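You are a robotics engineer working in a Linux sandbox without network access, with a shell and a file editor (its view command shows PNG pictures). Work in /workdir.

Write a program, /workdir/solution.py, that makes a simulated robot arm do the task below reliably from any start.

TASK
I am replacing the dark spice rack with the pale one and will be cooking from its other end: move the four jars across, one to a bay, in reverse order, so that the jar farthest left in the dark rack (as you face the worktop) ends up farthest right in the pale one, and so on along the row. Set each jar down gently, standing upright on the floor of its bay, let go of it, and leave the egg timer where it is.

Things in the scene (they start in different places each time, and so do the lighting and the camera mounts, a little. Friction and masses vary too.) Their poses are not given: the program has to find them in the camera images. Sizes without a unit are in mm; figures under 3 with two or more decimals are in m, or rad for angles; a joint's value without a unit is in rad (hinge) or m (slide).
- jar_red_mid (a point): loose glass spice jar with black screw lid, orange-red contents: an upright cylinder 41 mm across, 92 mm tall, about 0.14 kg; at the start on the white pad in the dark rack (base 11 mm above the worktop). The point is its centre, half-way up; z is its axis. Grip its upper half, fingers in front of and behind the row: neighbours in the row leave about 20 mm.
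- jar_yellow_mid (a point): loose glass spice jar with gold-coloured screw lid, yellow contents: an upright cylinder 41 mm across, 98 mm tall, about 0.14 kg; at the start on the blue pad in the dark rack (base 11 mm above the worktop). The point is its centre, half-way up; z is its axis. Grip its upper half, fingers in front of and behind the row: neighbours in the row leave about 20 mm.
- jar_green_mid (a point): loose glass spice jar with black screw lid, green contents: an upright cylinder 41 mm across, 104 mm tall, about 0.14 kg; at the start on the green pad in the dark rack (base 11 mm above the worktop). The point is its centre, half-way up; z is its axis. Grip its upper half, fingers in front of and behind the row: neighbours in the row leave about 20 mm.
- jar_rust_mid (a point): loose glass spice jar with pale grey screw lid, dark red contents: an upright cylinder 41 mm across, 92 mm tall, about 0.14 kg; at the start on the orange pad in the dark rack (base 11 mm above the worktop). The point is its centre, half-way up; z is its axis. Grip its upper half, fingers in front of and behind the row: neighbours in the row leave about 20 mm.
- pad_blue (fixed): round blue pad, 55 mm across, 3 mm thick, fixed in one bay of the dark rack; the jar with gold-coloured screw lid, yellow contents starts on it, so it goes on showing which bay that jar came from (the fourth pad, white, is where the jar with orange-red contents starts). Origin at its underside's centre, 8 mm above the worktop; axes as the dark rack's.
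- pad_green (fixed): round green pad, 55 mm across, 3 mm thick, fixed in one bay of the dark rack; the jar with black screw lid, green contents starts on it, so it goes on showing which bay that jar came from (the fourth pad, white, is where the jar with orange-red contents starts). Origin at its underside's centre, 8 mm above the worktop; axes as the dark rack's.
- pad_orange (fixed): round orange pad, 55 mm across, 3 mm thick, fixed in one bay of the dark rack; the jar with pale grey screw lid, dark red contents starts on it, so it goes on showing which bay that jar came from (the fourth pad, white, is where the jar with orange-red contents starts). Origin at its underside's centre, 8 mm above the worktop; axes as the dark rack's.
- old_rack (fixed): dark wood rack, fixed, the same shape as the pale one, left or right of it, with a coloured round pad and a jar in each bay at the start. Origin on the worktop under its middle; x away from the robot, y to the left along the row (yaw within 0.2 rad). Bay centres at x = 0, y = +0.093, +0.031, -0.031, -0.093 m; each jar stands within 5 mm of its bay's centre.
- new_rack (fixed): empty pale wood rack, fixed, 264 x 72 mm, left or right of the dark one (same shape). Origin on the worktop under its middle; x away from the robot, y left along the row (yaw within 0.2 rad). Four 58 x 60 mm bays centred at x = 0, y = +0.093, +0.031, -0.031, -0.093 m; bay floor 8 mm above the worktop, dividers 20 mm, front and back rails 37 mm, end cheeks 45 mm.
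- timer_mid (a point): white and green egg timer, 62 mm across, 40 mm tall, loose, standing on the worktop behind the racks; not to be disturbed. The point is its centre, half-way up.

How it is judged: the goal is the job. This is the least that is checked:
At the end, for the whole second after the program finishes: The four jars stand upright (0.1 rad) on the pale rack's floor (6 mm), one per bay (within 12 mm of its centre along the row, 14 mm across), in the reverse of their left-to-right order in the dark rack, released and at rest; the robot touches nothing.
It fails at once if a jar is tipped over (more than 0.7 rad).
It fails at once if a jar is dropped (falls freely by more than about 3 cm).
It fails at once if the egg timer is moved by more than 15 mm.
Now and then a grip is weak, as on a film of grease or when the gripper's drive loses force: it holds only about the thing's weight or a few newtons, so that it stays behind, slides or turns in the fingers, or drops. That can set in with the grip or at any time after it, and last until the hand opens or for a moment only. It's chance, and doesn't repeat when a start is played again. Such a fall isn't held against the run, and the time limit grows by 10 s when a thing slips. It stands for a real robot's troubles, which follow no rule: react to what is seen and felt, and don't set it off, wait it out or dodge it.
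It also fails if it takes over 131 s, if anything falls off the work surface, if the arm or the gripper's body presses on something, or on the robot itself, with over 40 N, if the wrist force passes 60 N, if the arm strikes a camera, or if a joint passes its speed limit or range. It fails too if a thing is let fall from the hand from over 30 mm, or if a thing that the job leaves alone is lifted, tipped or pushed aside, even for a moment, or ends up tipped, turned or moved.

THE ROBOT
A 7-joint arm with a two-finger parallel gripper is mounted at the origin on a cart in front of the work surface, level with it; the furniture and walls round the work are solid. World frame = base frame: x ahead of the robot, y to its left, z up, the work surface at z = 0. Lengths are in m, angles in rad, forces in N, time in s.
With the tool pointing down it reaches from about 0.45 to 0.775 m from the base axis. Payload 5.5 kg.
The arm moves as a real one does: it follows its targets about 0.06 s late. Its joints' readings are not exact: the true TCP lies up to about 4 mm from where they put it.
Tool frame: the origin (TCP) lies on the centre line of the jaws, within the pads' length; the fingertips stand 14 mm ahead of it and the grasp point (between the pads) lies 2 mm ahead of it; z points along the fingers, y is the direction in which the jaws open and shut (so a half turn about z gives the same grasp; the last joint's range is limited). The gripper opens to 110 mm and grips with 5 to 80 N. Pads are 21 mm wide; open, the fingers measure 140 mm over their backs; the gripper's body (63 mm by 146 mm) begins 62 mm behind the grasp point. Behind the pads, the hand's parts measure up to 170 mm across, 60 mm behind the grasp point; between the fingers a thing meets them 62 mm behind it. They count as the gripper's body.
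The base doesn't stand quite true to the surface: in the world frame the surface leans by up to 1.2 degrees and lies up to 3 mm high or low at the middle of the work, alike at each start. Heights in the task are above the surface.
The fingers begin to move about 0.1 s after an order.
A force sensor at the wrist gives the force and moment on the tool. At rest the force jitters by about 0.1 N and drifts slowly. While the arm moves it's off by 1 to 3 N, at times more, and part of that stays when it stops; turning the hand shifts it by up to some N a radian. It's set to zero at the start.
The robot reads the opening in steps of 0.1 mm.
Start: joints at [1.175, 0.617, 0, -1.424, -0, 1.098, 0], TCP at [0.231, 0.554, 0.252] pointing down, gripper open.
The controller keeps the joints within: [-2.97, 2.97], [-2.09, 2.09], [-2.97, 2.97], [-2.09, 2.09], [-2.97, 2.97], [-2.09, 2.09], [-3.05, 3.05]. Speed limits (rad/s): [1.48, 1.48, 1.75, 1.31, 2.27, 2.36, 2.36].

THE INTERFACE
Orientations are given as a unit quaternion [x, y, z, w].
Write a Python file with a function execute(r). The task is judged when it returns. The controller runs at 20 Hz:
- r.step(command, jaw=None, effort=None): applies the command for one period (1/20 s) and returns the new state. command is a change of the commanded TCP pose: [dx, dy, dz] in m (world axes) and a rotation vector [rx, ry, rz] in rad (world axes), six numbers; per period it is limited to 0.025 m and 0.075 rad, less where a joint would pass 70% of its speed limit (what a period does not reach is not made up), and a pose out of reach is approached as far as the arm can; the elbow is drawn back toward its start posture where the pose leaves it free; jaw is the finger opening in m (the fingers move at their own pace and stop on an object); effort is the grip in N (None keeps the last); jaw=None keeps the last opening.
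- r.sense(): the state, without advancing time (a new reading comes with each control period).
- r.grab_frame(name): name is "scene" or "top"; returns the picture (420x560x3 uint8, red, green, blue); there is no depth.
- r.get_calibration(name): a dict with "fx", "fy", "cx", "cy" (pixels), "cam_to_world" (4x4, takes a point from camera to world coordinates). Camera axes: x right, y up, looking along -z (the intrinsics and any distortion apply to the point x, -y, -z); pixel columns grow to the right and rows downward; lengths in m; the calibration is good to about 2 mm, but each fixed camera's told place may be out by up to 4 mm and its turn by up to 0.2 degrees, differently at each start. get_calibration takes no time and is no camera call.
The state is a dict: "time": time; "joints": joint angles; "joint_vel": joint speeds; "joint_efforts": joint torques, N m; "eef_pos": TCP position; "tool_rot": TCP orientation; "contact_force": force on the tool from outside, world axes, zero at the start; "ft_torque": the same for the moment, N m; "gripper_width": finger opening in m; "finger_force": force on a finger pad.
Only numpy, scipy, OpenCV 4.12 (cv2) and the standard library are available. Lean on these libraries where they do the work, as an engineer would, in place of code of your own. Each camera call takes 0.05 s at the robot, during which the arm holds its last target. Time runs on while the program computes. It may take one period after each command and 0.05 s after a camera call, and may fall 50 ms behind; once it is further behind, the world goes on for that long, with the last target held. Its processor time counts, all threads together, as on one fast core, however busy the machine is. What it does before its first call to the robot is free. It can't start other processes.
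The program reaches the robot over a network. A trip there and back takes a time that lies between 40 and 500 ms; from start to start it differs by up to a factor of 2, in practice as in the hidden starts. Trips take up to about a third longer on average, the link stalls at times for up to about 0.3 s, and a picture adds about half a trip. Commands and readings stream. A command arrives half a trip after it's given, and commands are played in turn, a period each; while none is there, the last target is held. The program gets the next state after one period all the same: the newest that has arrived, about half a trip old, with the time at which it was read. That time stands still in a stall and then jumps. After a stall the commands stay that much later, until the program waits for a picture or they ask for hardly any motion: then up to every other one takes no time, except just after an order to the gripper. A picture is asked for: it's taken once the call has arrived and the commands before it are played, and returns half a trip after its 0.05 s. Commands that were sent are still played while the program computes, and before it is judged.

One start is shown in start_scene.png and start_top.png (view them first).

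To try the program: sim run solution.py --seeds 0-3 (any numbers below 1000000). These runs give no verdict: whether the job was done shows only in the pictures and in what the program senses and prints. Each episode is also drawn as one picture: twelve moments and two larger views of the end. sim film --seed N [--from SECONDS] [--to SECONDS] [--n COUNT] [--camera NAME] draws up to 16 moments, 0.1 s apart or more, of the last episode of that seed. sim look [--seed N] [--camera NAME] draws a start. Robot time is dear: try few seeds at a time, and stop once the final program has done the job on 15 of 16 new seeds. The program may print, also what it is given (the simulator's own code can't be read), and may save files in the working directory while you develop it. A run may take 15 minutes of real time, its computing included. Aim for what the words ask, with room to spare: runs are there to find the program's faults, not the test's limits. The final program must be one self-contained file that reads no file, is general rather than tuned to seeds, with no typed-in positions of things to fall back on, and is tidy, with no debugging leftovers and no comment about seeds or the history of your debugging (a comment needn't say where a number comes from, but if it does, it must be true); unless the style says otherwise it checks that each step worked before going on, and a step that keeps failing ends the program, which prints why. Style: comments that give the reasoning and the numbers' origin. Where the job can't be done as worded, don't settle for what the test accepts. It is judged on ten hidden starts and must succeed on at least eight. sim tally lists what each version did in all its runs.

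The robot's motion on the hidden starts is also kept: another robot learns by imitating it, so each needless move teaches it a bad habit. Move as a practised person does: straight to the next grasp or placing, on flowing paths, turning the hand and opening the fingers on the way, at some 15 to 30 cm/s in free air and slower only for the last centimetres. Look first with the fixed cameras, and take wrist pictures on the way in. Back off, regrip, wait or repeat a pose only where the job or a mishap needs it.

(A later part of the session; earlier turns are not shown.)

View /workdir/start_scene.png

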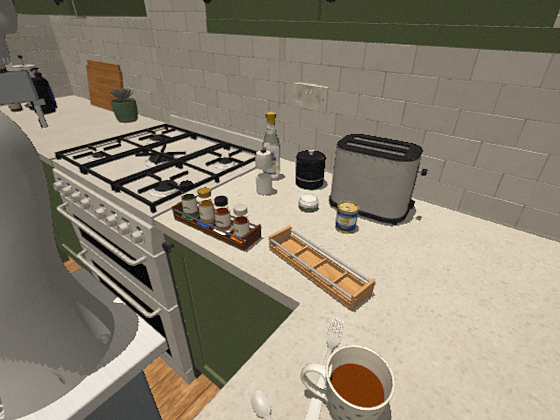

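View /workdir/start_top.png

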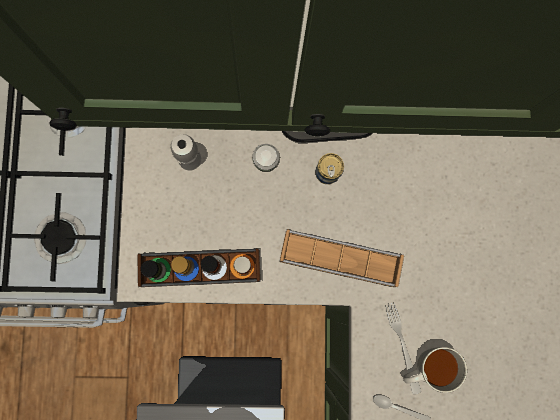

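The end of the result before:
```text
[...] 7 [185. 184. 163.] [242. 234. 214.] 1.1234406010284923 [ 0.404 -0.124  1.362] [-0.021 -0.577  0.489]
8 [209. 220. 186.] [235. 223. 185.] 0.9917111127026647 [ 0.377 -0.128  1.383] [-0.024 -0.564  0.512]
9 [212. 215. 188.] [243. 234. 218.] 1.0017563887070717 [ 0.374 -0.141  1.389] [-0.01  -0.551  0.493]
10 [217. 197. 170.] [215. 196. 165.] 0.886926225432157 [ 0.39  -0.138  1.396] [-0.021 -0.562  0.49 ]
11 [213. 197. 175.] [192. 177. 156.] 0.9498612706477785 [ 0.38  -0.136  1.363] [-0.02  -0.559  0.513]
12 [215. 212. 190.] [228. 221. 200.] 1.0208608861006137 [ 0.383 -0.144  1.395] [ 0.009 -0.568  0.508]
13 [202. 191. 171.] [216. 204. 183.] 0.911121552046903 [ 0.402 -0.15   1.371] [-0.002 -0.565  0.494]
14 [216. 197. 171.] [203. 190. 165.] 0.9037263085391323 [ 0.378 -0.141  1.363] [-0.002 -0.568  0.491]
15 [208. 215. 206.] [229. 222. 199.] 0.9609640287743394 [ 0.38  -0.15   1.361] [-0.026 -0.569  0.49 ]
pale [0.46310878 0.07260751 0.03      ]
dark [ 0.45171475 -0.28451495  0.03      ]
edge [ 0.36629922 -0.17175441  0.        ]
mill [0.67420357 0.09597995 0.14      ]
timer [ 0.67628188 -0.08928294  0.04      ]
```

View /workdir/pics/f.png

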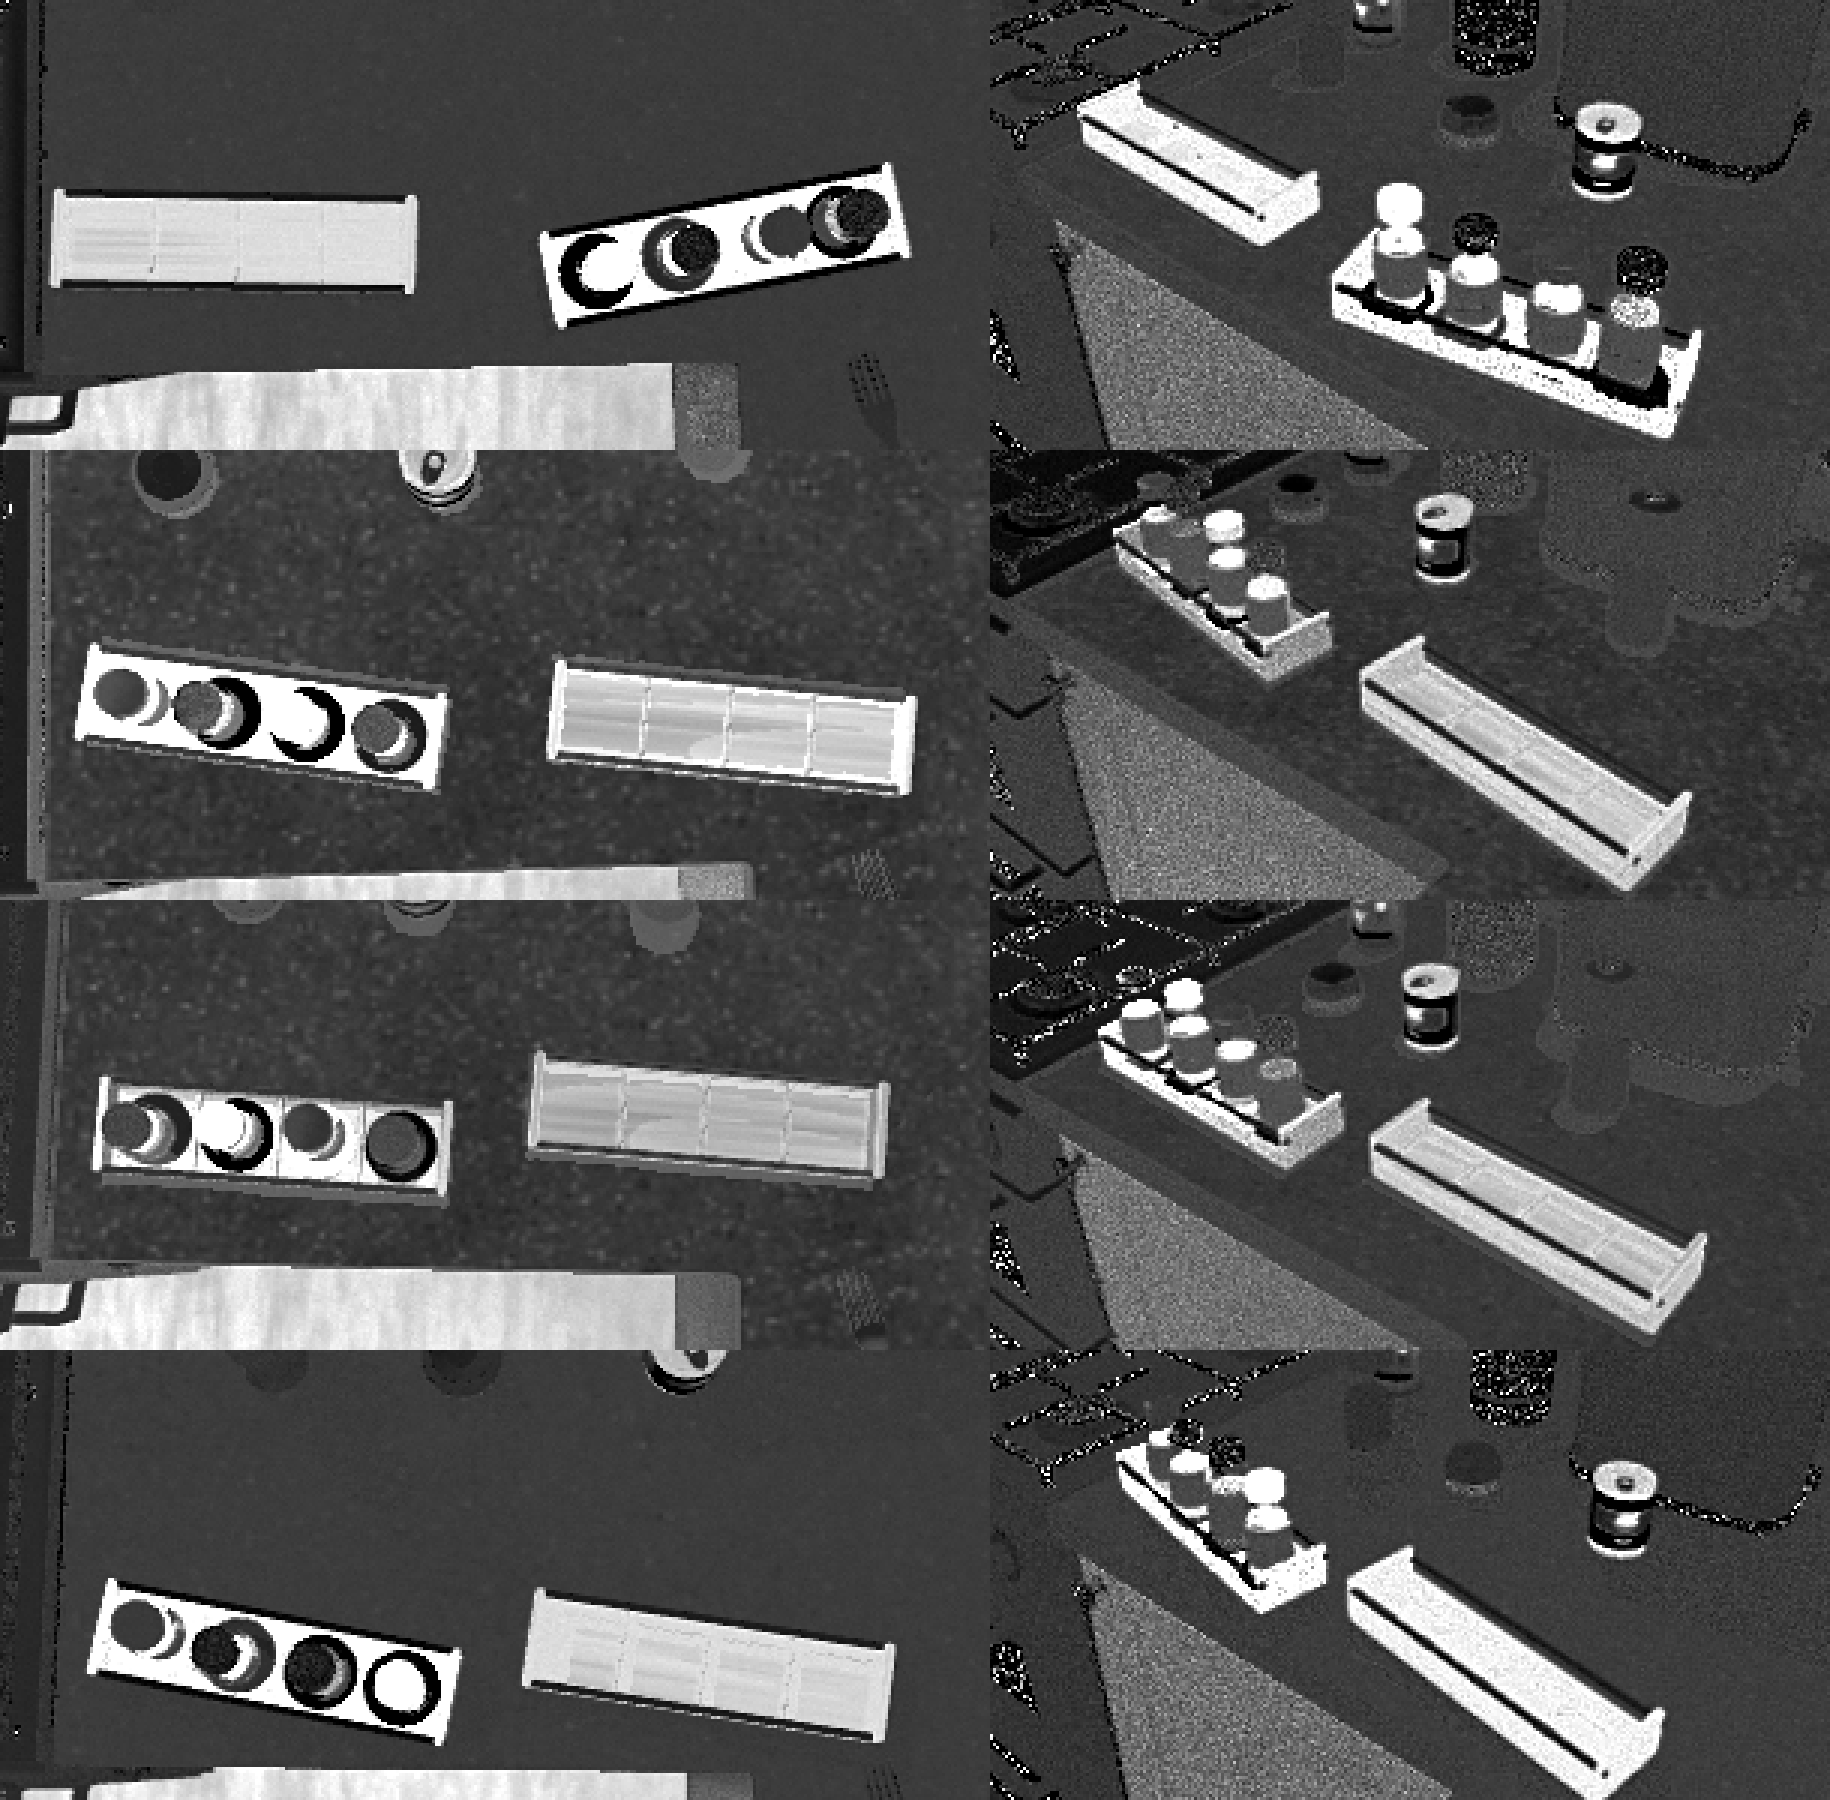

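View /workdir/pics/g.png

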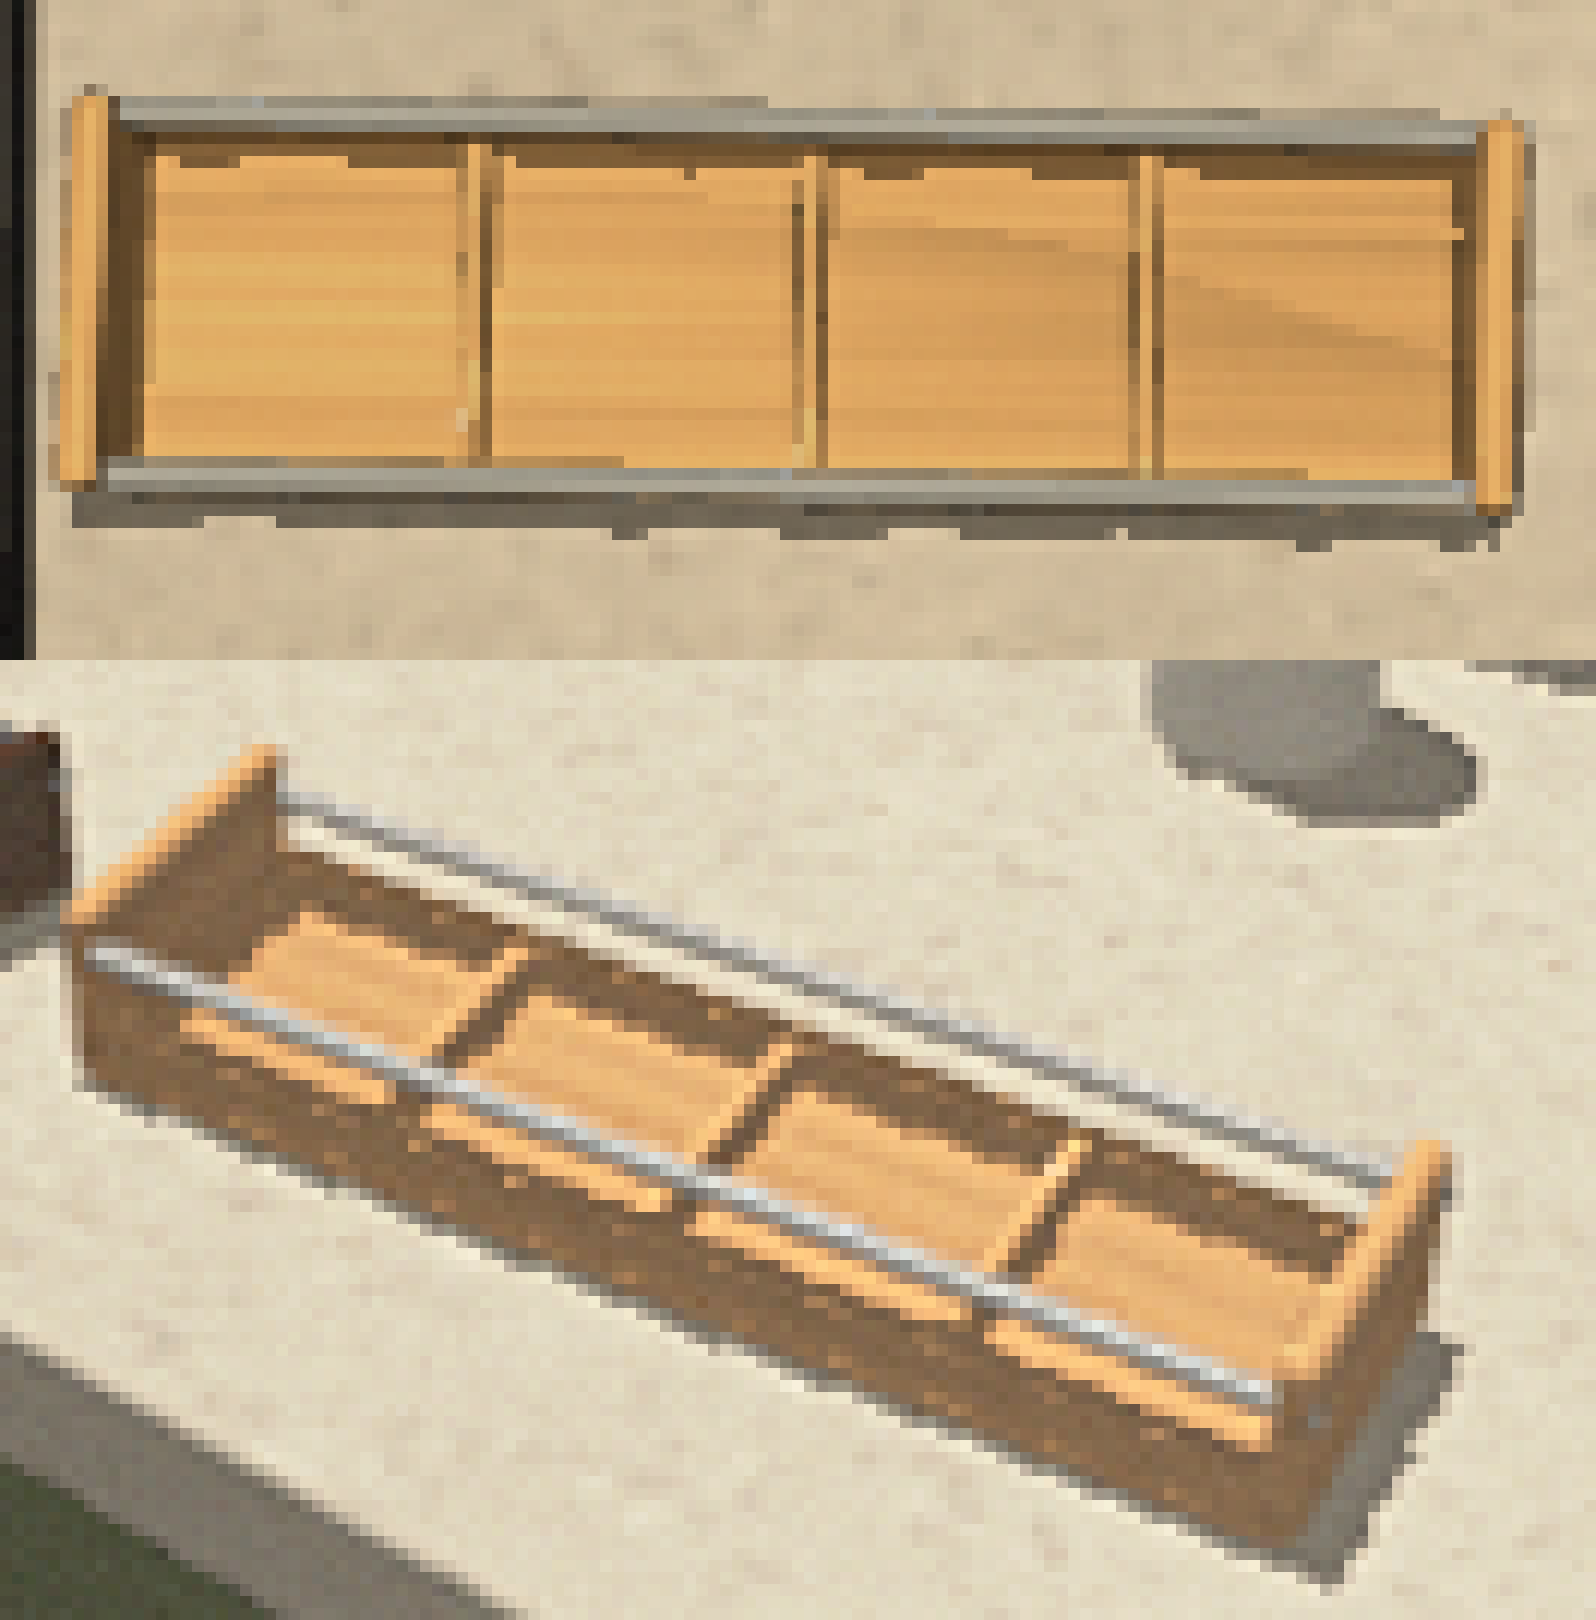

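```bash
cd /workdir; cat > dev/vis.py <<'E'
import itertools
import cv2
import numpy as np
from scipy.optimize import least_squares
from scipy.spatial.transform import Rotation

BAY_Y = (0.093, 0.031, -0.031, -0.093)
JAR_R = 0.0205
LID_R = 0.018
PAD_TOP = 0.011
BAY_FLOOR = 0.008
KINDS = {"white": (0.092, "black"), "blue": (0.098, "gold"), "green": (0.104, "black"), "orange": (0.092, "grey")}

class Camera:
    def __init__(self, cal):
        pose = np.asarray(cal["cam_to_world"], float)
        self.cal = cal
        self.rot, self.pos = pose[:3, :3], pose[:3, 3]
        self.focal = np.array([cal["fx"], -cal["fy"]])
        self.centre = np.array([cal["cx"], cal["cy"]])
    def moved(self, d):
        c = Camera(self.cal)
        c.pos = self.pos + d[:3]
        c.rot = Rotation.from_rotvec(d[3:]).as_matrix() @ self.rot
        return c
    def project(self, p):
        q = (np.asarray(p) - self.pos) @ self.rot
        return self.centre + self.focal * q[..., :2] / -q[..., 2:]
    def rectify(self, image, origin, shape, cell, yaw=0.0):
        i, j = np.mgrid[:shape[0], :shape[1]]
        pts = origin + np.stack([i - (shape[0]-1)/2, j - (shape[1]-1)/2, 0*i], -1) * cell @ turn(yaw).T
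        uv = self.project(pts).astype(np.float32)
        return cv2.remap(image, uv, None, cv2.INTER_LINEAR, borderMode=cv2.BORDER_REPLICATE), pts

def turn(yaw):
    c, s = np.cos(yaw), np.sin(yaw)
    return np.array([[c, -s, 0], [s, c, 0], [0, 0, 1.0]])
def box(x, y, z):
    return np.array(list(itertools.product(x, y, z)), float)
def cylinder(r, z0, z1, n=16):
    a = np.linspace(0, 2*np.pi, n, endpoint=False)
    return np.concatenate([np.stack([r*np.cos(a), r*np.sin(a), np.full(n, z)], 1) for z in (z0, z1)])
def rail(x):
    return cylinder(0.003, -0.124, 0.124, 8)[:, [0, 2, 1]] + [x, 0, 0.034]
WOOD = [box((-.036, .036), (-.13, .13), (0, .020)), box((-.036, .036), (.124, .132), (0, .045)), box((-.036, .036), (-.132, -.124), (0, .045))]
RAILS = [rail(-.033), rail(.033)]

def paint(cam, solids, corner, size):
    S = 4
    canvas = np.zeros((size[1]*S, size[0]*S), np.uint8)
    for pts, v in solids:
        uv = (cam.project(pts) - corner + 0.5) * S - 0.5
        cv2.fillConvexPoly(canvas, cv2.convexHull(np.round(uv*16).astype(np.int32)), v, cv2.LINE_8, 4)
    return cv2.resize(canvas, tuple(size), interpolation=cv2.INTER_AREA).astype(np.float32) / 255

def warmth(image):
    im = image.astype(np.float32) + 8
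    return np.log(im[..., 0] / im[..., 2])

def find_racks(cam, image):
    cell = 0.004
    flat, pts = cam.rectify(image, np.array([0.55, -0.1, 0.03]), (130, 280), cell)
    flat = flat.astype(np.float32)
    light = flat.mean(-1)
    bright = light > np.percentile(light, 60)
    white = np.median(flat[bright], 0)
    light /= white.mean()
    warm = np.clip((warmth(flat) - np.log(white[0]/white[2])) / 0.3, 0, 1)
    maps = {"dark": np.clip((0.6 - light) / 0.2, 0, 1), "pale": warm * np.clip((light - 0.3) / 0.15, 0, 1)}
    bare = (1 - warm) * np.clip((light - 0.3) / 0.15, 0, 1)
    out = {}
    i, j = np.mgrid[-20:21, -42:43] * cell
    for yaw in np.arange(-0.24, 0.25, 0.04):
        x, y = np.abs(i*np.cos(yaw) + j*np.sin(yaw)), np.abs(-i*np.sin(yaw) + j*np.cos(yaw))
        inner = ((x < .034) & (y < .132)).astype(np.float32)
        ring = ((x < .052) & (y < .148) & ((x > .038) | (y > .136))).astype(np.float32)
        around = cv2.filter2D(bare, -1, ring / ring.sum())
        for k, m in maps.items():
            sc = cv2.filter2D(m, -1, inner/inner.sum()) * around
            at = np.unravel_index(sc.argmax(), sc.shape)
            if k not in out or sc[at] > out[k][0]:
                out[k] = (sc[at], np.array([*pts[at][:2], yaw]))
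    return out, white

def fit_rack(cam, image, pose, filled, z=0.0, dbg=None):
    place = lambda p, pts: pts @ turn(p[2]).T + [p[0], p[1], z]
    uv = cam.project(place(pose, box((-.055, .055), (-.15, .15), (0, .045))))
    corner = np.floor(uv.min(0)).astype(int); size = np.ceil(uv.max(0)).astype(int) - corner
    crop = cv2.getRectSubPix(warmth(image), tuple(size), tuple(corner + (size-1)/2))
    near = paint(cam, [(place(pose, box((-.052, .052), (-.146, .146), (0, .05))), 255)], corner, size) > .5
    def model(p):
        return paint(cam, [(place(p, s), 255) for s in WOOD] + [(place(p, s), 0) for s in RAILS], corner, size)
    m = model(pose)
    use = near.copy()
    if filled:
        use &= paint(cam, [(place(pose, cylinder(.027, PAD_TOP, .118) + [0, y, 0]), 255) for y in BAY_Y], corner, size) < .1
    lo, hi = np.median(crop[use & (m == 0)]), np.median(crop[use & (m == 1)])
    seen = np.clip((crop - lo - .1*(hi-lo)) / (.7*(hi - lo)), 0, 1)
    steps = np.diag([.0008, .0008, .006])
    p = pose.copy()
    for blur in (2.0, 2.0, 1.2, 1.2, .7, .7, .7):
        f = lambda im: cv2.GaussianBlur(im * use, (0, 0), blur)[use]
        J = np.stack([f(model(p + s) - model(p - s)) / 2 for s in steps], 1)
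        p = p + steps @ np.linalg.lstsq(J, f(seen - model(p)), rcond=None)[0]
    m = model(p)
    if dbg is not None: dbg.append(np.dstack([m*use, seen*(.4+.6*use), m*use]))
    return p, np.corrcoef(m[use], seen[use])[0, 1], hi-lo
E
cat > dev/t1.py <<'E'
import sys,time;sys.path.insert(0,'dev')
from vis import *
import pickle,glob
np.set_printoptions(precision=1,suppress=True,linewidth=200)
D=[pickle.load(open(f,'rb')) for f in sorted(glob.glob('data/p*.pkl'))]
dbg=[]
for i,d in enumerate(D):
    t=time.process_time()
    top,sc=Camera(d['top_cal']),Camera(d['scene_cal'])
    o,w=find_racks(top,d['top']);t1=time.process_time()
    s=''
    for k in o:
        p,q,c=fit_rack(top,d['top'],o[k][1],k=='dark',dbg=dbg)
        p2,q2,c2=fit_rack(sc,d['scene'],p,k=='dark',dbg=dbg)
        s+=f" | {k} {o[k][0]:.2f} {p*1000} {(p-o[k][1])*1000} {q:.2f} sc {(p2-p)*1000} {q2:.2f}"
    print(i,s,round(t1-t,2),round(time.process_time()-t1,2))
T=[cv2.copyMakeBorder(x,0,115-x.shape[0],0,160-x.shape[1],0) for x in dbg[:32]]
cv2.imwrite('pics/f.png',cv2.resize((np.vstack([np.hstack(T[i:i+4]) for i in range(0,20,4)])*255).astype(np.uint8),None,fx=3,fy=3,interpolation=0))
E
python3 dev/t1.py
```

View /workdir/pics/f.png

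```text
0  | dark 0.78 [ 452.9 -284.1  180. ] [  0.9  -2.1 -20. ] 0.95 sc [  3.8  -5.4 -19.9] 0.84 | pale 0.83 [463.2  72.8 -37.2] [ -0.8   6.8 -37.2] 0.98 sc [  6.   -0.8 -11. ] 0.95 0.46 0.24
1  | dark 0.74 [ 475.4   41.9 -196.6] [-0.6 -0.1  3.4] 0.94 sc [  2.4   4.5 -11.9] 0.84 | pale 0.87 [ 482.9 -263.7   88.6] [2.9 2.3 8.6] 0.99 sc [ -4.4  -2.  -17.6] 0.92 0.42 0.1
2  | dark 0.79 [ 457.1   44.4 -164.5] [ 1.1 -1.6 -4.5] 0.91 sc [ -2.    5.7 -15. ] 0.86 | pale 0.88 [ 473.2 -272.5 -179.8] [  1.2   1.5 -19.8] 0.98 sc [ -8.4   0.6 -10.9] 0.92 0.42 0.19
3  | dark 0.71 [ 445.  -292.3   34.5] [ 1.   1.7 -5.5] 0.93 sc [ -0.1   5.1 -11.7] 0.85 | pale 0.87 [ 444.4   36.  -134.7] [  0.4  -2.  -14.7] 0.99 sc [  0.5   6.3 -12.4] 0.94 0.42 0.16
4  | dark 0.70 [ 483.6   52.  -171.7] [ -0.4   2.  -11.7] 0.94 sc [ 4.1  3.1 -8.4] 0.94 | pale 0.85 [ 465.5 -289.  -135.4] [  1.5   1.  -15.4] 0.97 sc [ 0.9 -1.9 -3.2] 0.94 0.42 0.09
5  | dark 0.76 [ 441.6 -289.7  -89.2] [ 1.6  0.3 -9.2] 0.93 sc [ 3.6  0.1 -9.8] 0.89 | pale 0.84 [ 480.2   62.3 -184.9] [ 0.2  0.3 15.1] 0.97 sc [ 4.   4.6 -5.8] 0.94 0.42 0.11
6  | dark 0.68 [467.3  43.2 -51.2] [  3.3   1.2 -11.2] 0.89 sc [ 6.5  7.8 -8.9] 0.95 | pale 0.87 [ 490.5 -280.   -67. ] [ 6.5  2.  13. ] 0.97 sc [  0.1   3.2 -10.6] 0.94 0.43 0.1
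7  | dark 0.75 [ 456.8 -265.9 -109. ] [ 0.8  0.1 11. ] 0.93 sc [ -5.4  -1.1 -18.8] 0.84 | pale 0.81 [472.7  66.3 129.4] [4.7 4.3 9.4] 0.98 sc [ -1.4   2.5 -18.3] 0.93 0.42 0.1
8  | dark 0.70 [455.6  69.2 113.7] [-0.4  3.2 -6.3] 0.93 sc [  7.9   5.9 -13.8] 0.94 | pale 0.87 [ 482.4 -290.4  -52.7] [  2.4  -0.4 -12.7] 0.98 sc [  2.    0.4 -10.8] 0.94 0.42 0.09
9  | dark 0.78 [819.8  21.    3.7] [11.8 -9.   3.7] 0.52 sc [ 4.3 -0.5 -4.2] 0.05 | pale 0.80 [489.5  42.9 164. ] [5.5 0.9 4. ] 0.98 sc [ -3.3   6.4 -13.1] 0.89 0.42 0.08
10  | dark 0.69 [ 488.9   41.  -143.4] [ 0.9 -1.  16.6] 0.91 sc [  7.9   6.7 -11.3] 0.94 | pale 0.87 [ 465.7 -300.7  134.9] [ 1.7  1.3 14.9] 0.99 sc [ -0.2  -0.8 -16.5] 0.93 0.42 0.1
11  | dark 0.81 [ 441.1   49.9 -188.9] [ 1.1 -0.1 11.1] 0.91 sc [  5.7   4.8 -16.2] 0.90 | pale 0.90 [ 441.9 -264.4 -148.8] [ 1.9  1.6 11.2] 0.98 sc [ -0.6  -0.  -10.7] 0.92 0.44 0.13
12  | dark 0.75 [ 456.9 -295.4 -132.8] [  0.9  -1.4 -12.8] 0.93 sc [  1.   -3.4 -14.4] 0.85 | pale 0.78 [ 453.4   71.1 -157.5] [-2.6  1.1  2.5] 0.98 sc [ 0.8 -1.2 -6.5] 0.92 0.44 0.13
13  | dark 0.70 [ 445.8 -262.7  -94.7] [  1.8  -0.7 -14.7] 0.95 sc [ -2.1   2.3 -16.4] 0.85 | pale 0.85 [ 485.7   65.1 -201.2] [ 1.7 -0.9 -1.2] 0.99 sc [  0.2   6.7 -10. ] 0.94 0.43 0.12
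14  | dark 0.76 [ 470.7 -278.5  146.7] [ -1.3  -0.5 -13.3] 0.93 sc [  1.8  -0.9 -15.4] 0.89 | pale 0.86 [479.7  49.1  87.6] [ 3.7 -0.9  7.6] 0.99 sc [  4.2   3.6 -12.7] 0.94 0.44 0.12
15  | dark 0.62 [ 473.6   67.1 -183.6] [ 1.6  1.1 16.4] 0.91 sc [  8.   -0.3 -19.4] 0.93 | pale 0.88 [ 467.8 -298.9  -61.9] [ 3.8 -0.9 18.1] 0.96 sc [ -2.9  -6.8 -20.3] 0.92 0.43 0.11
```

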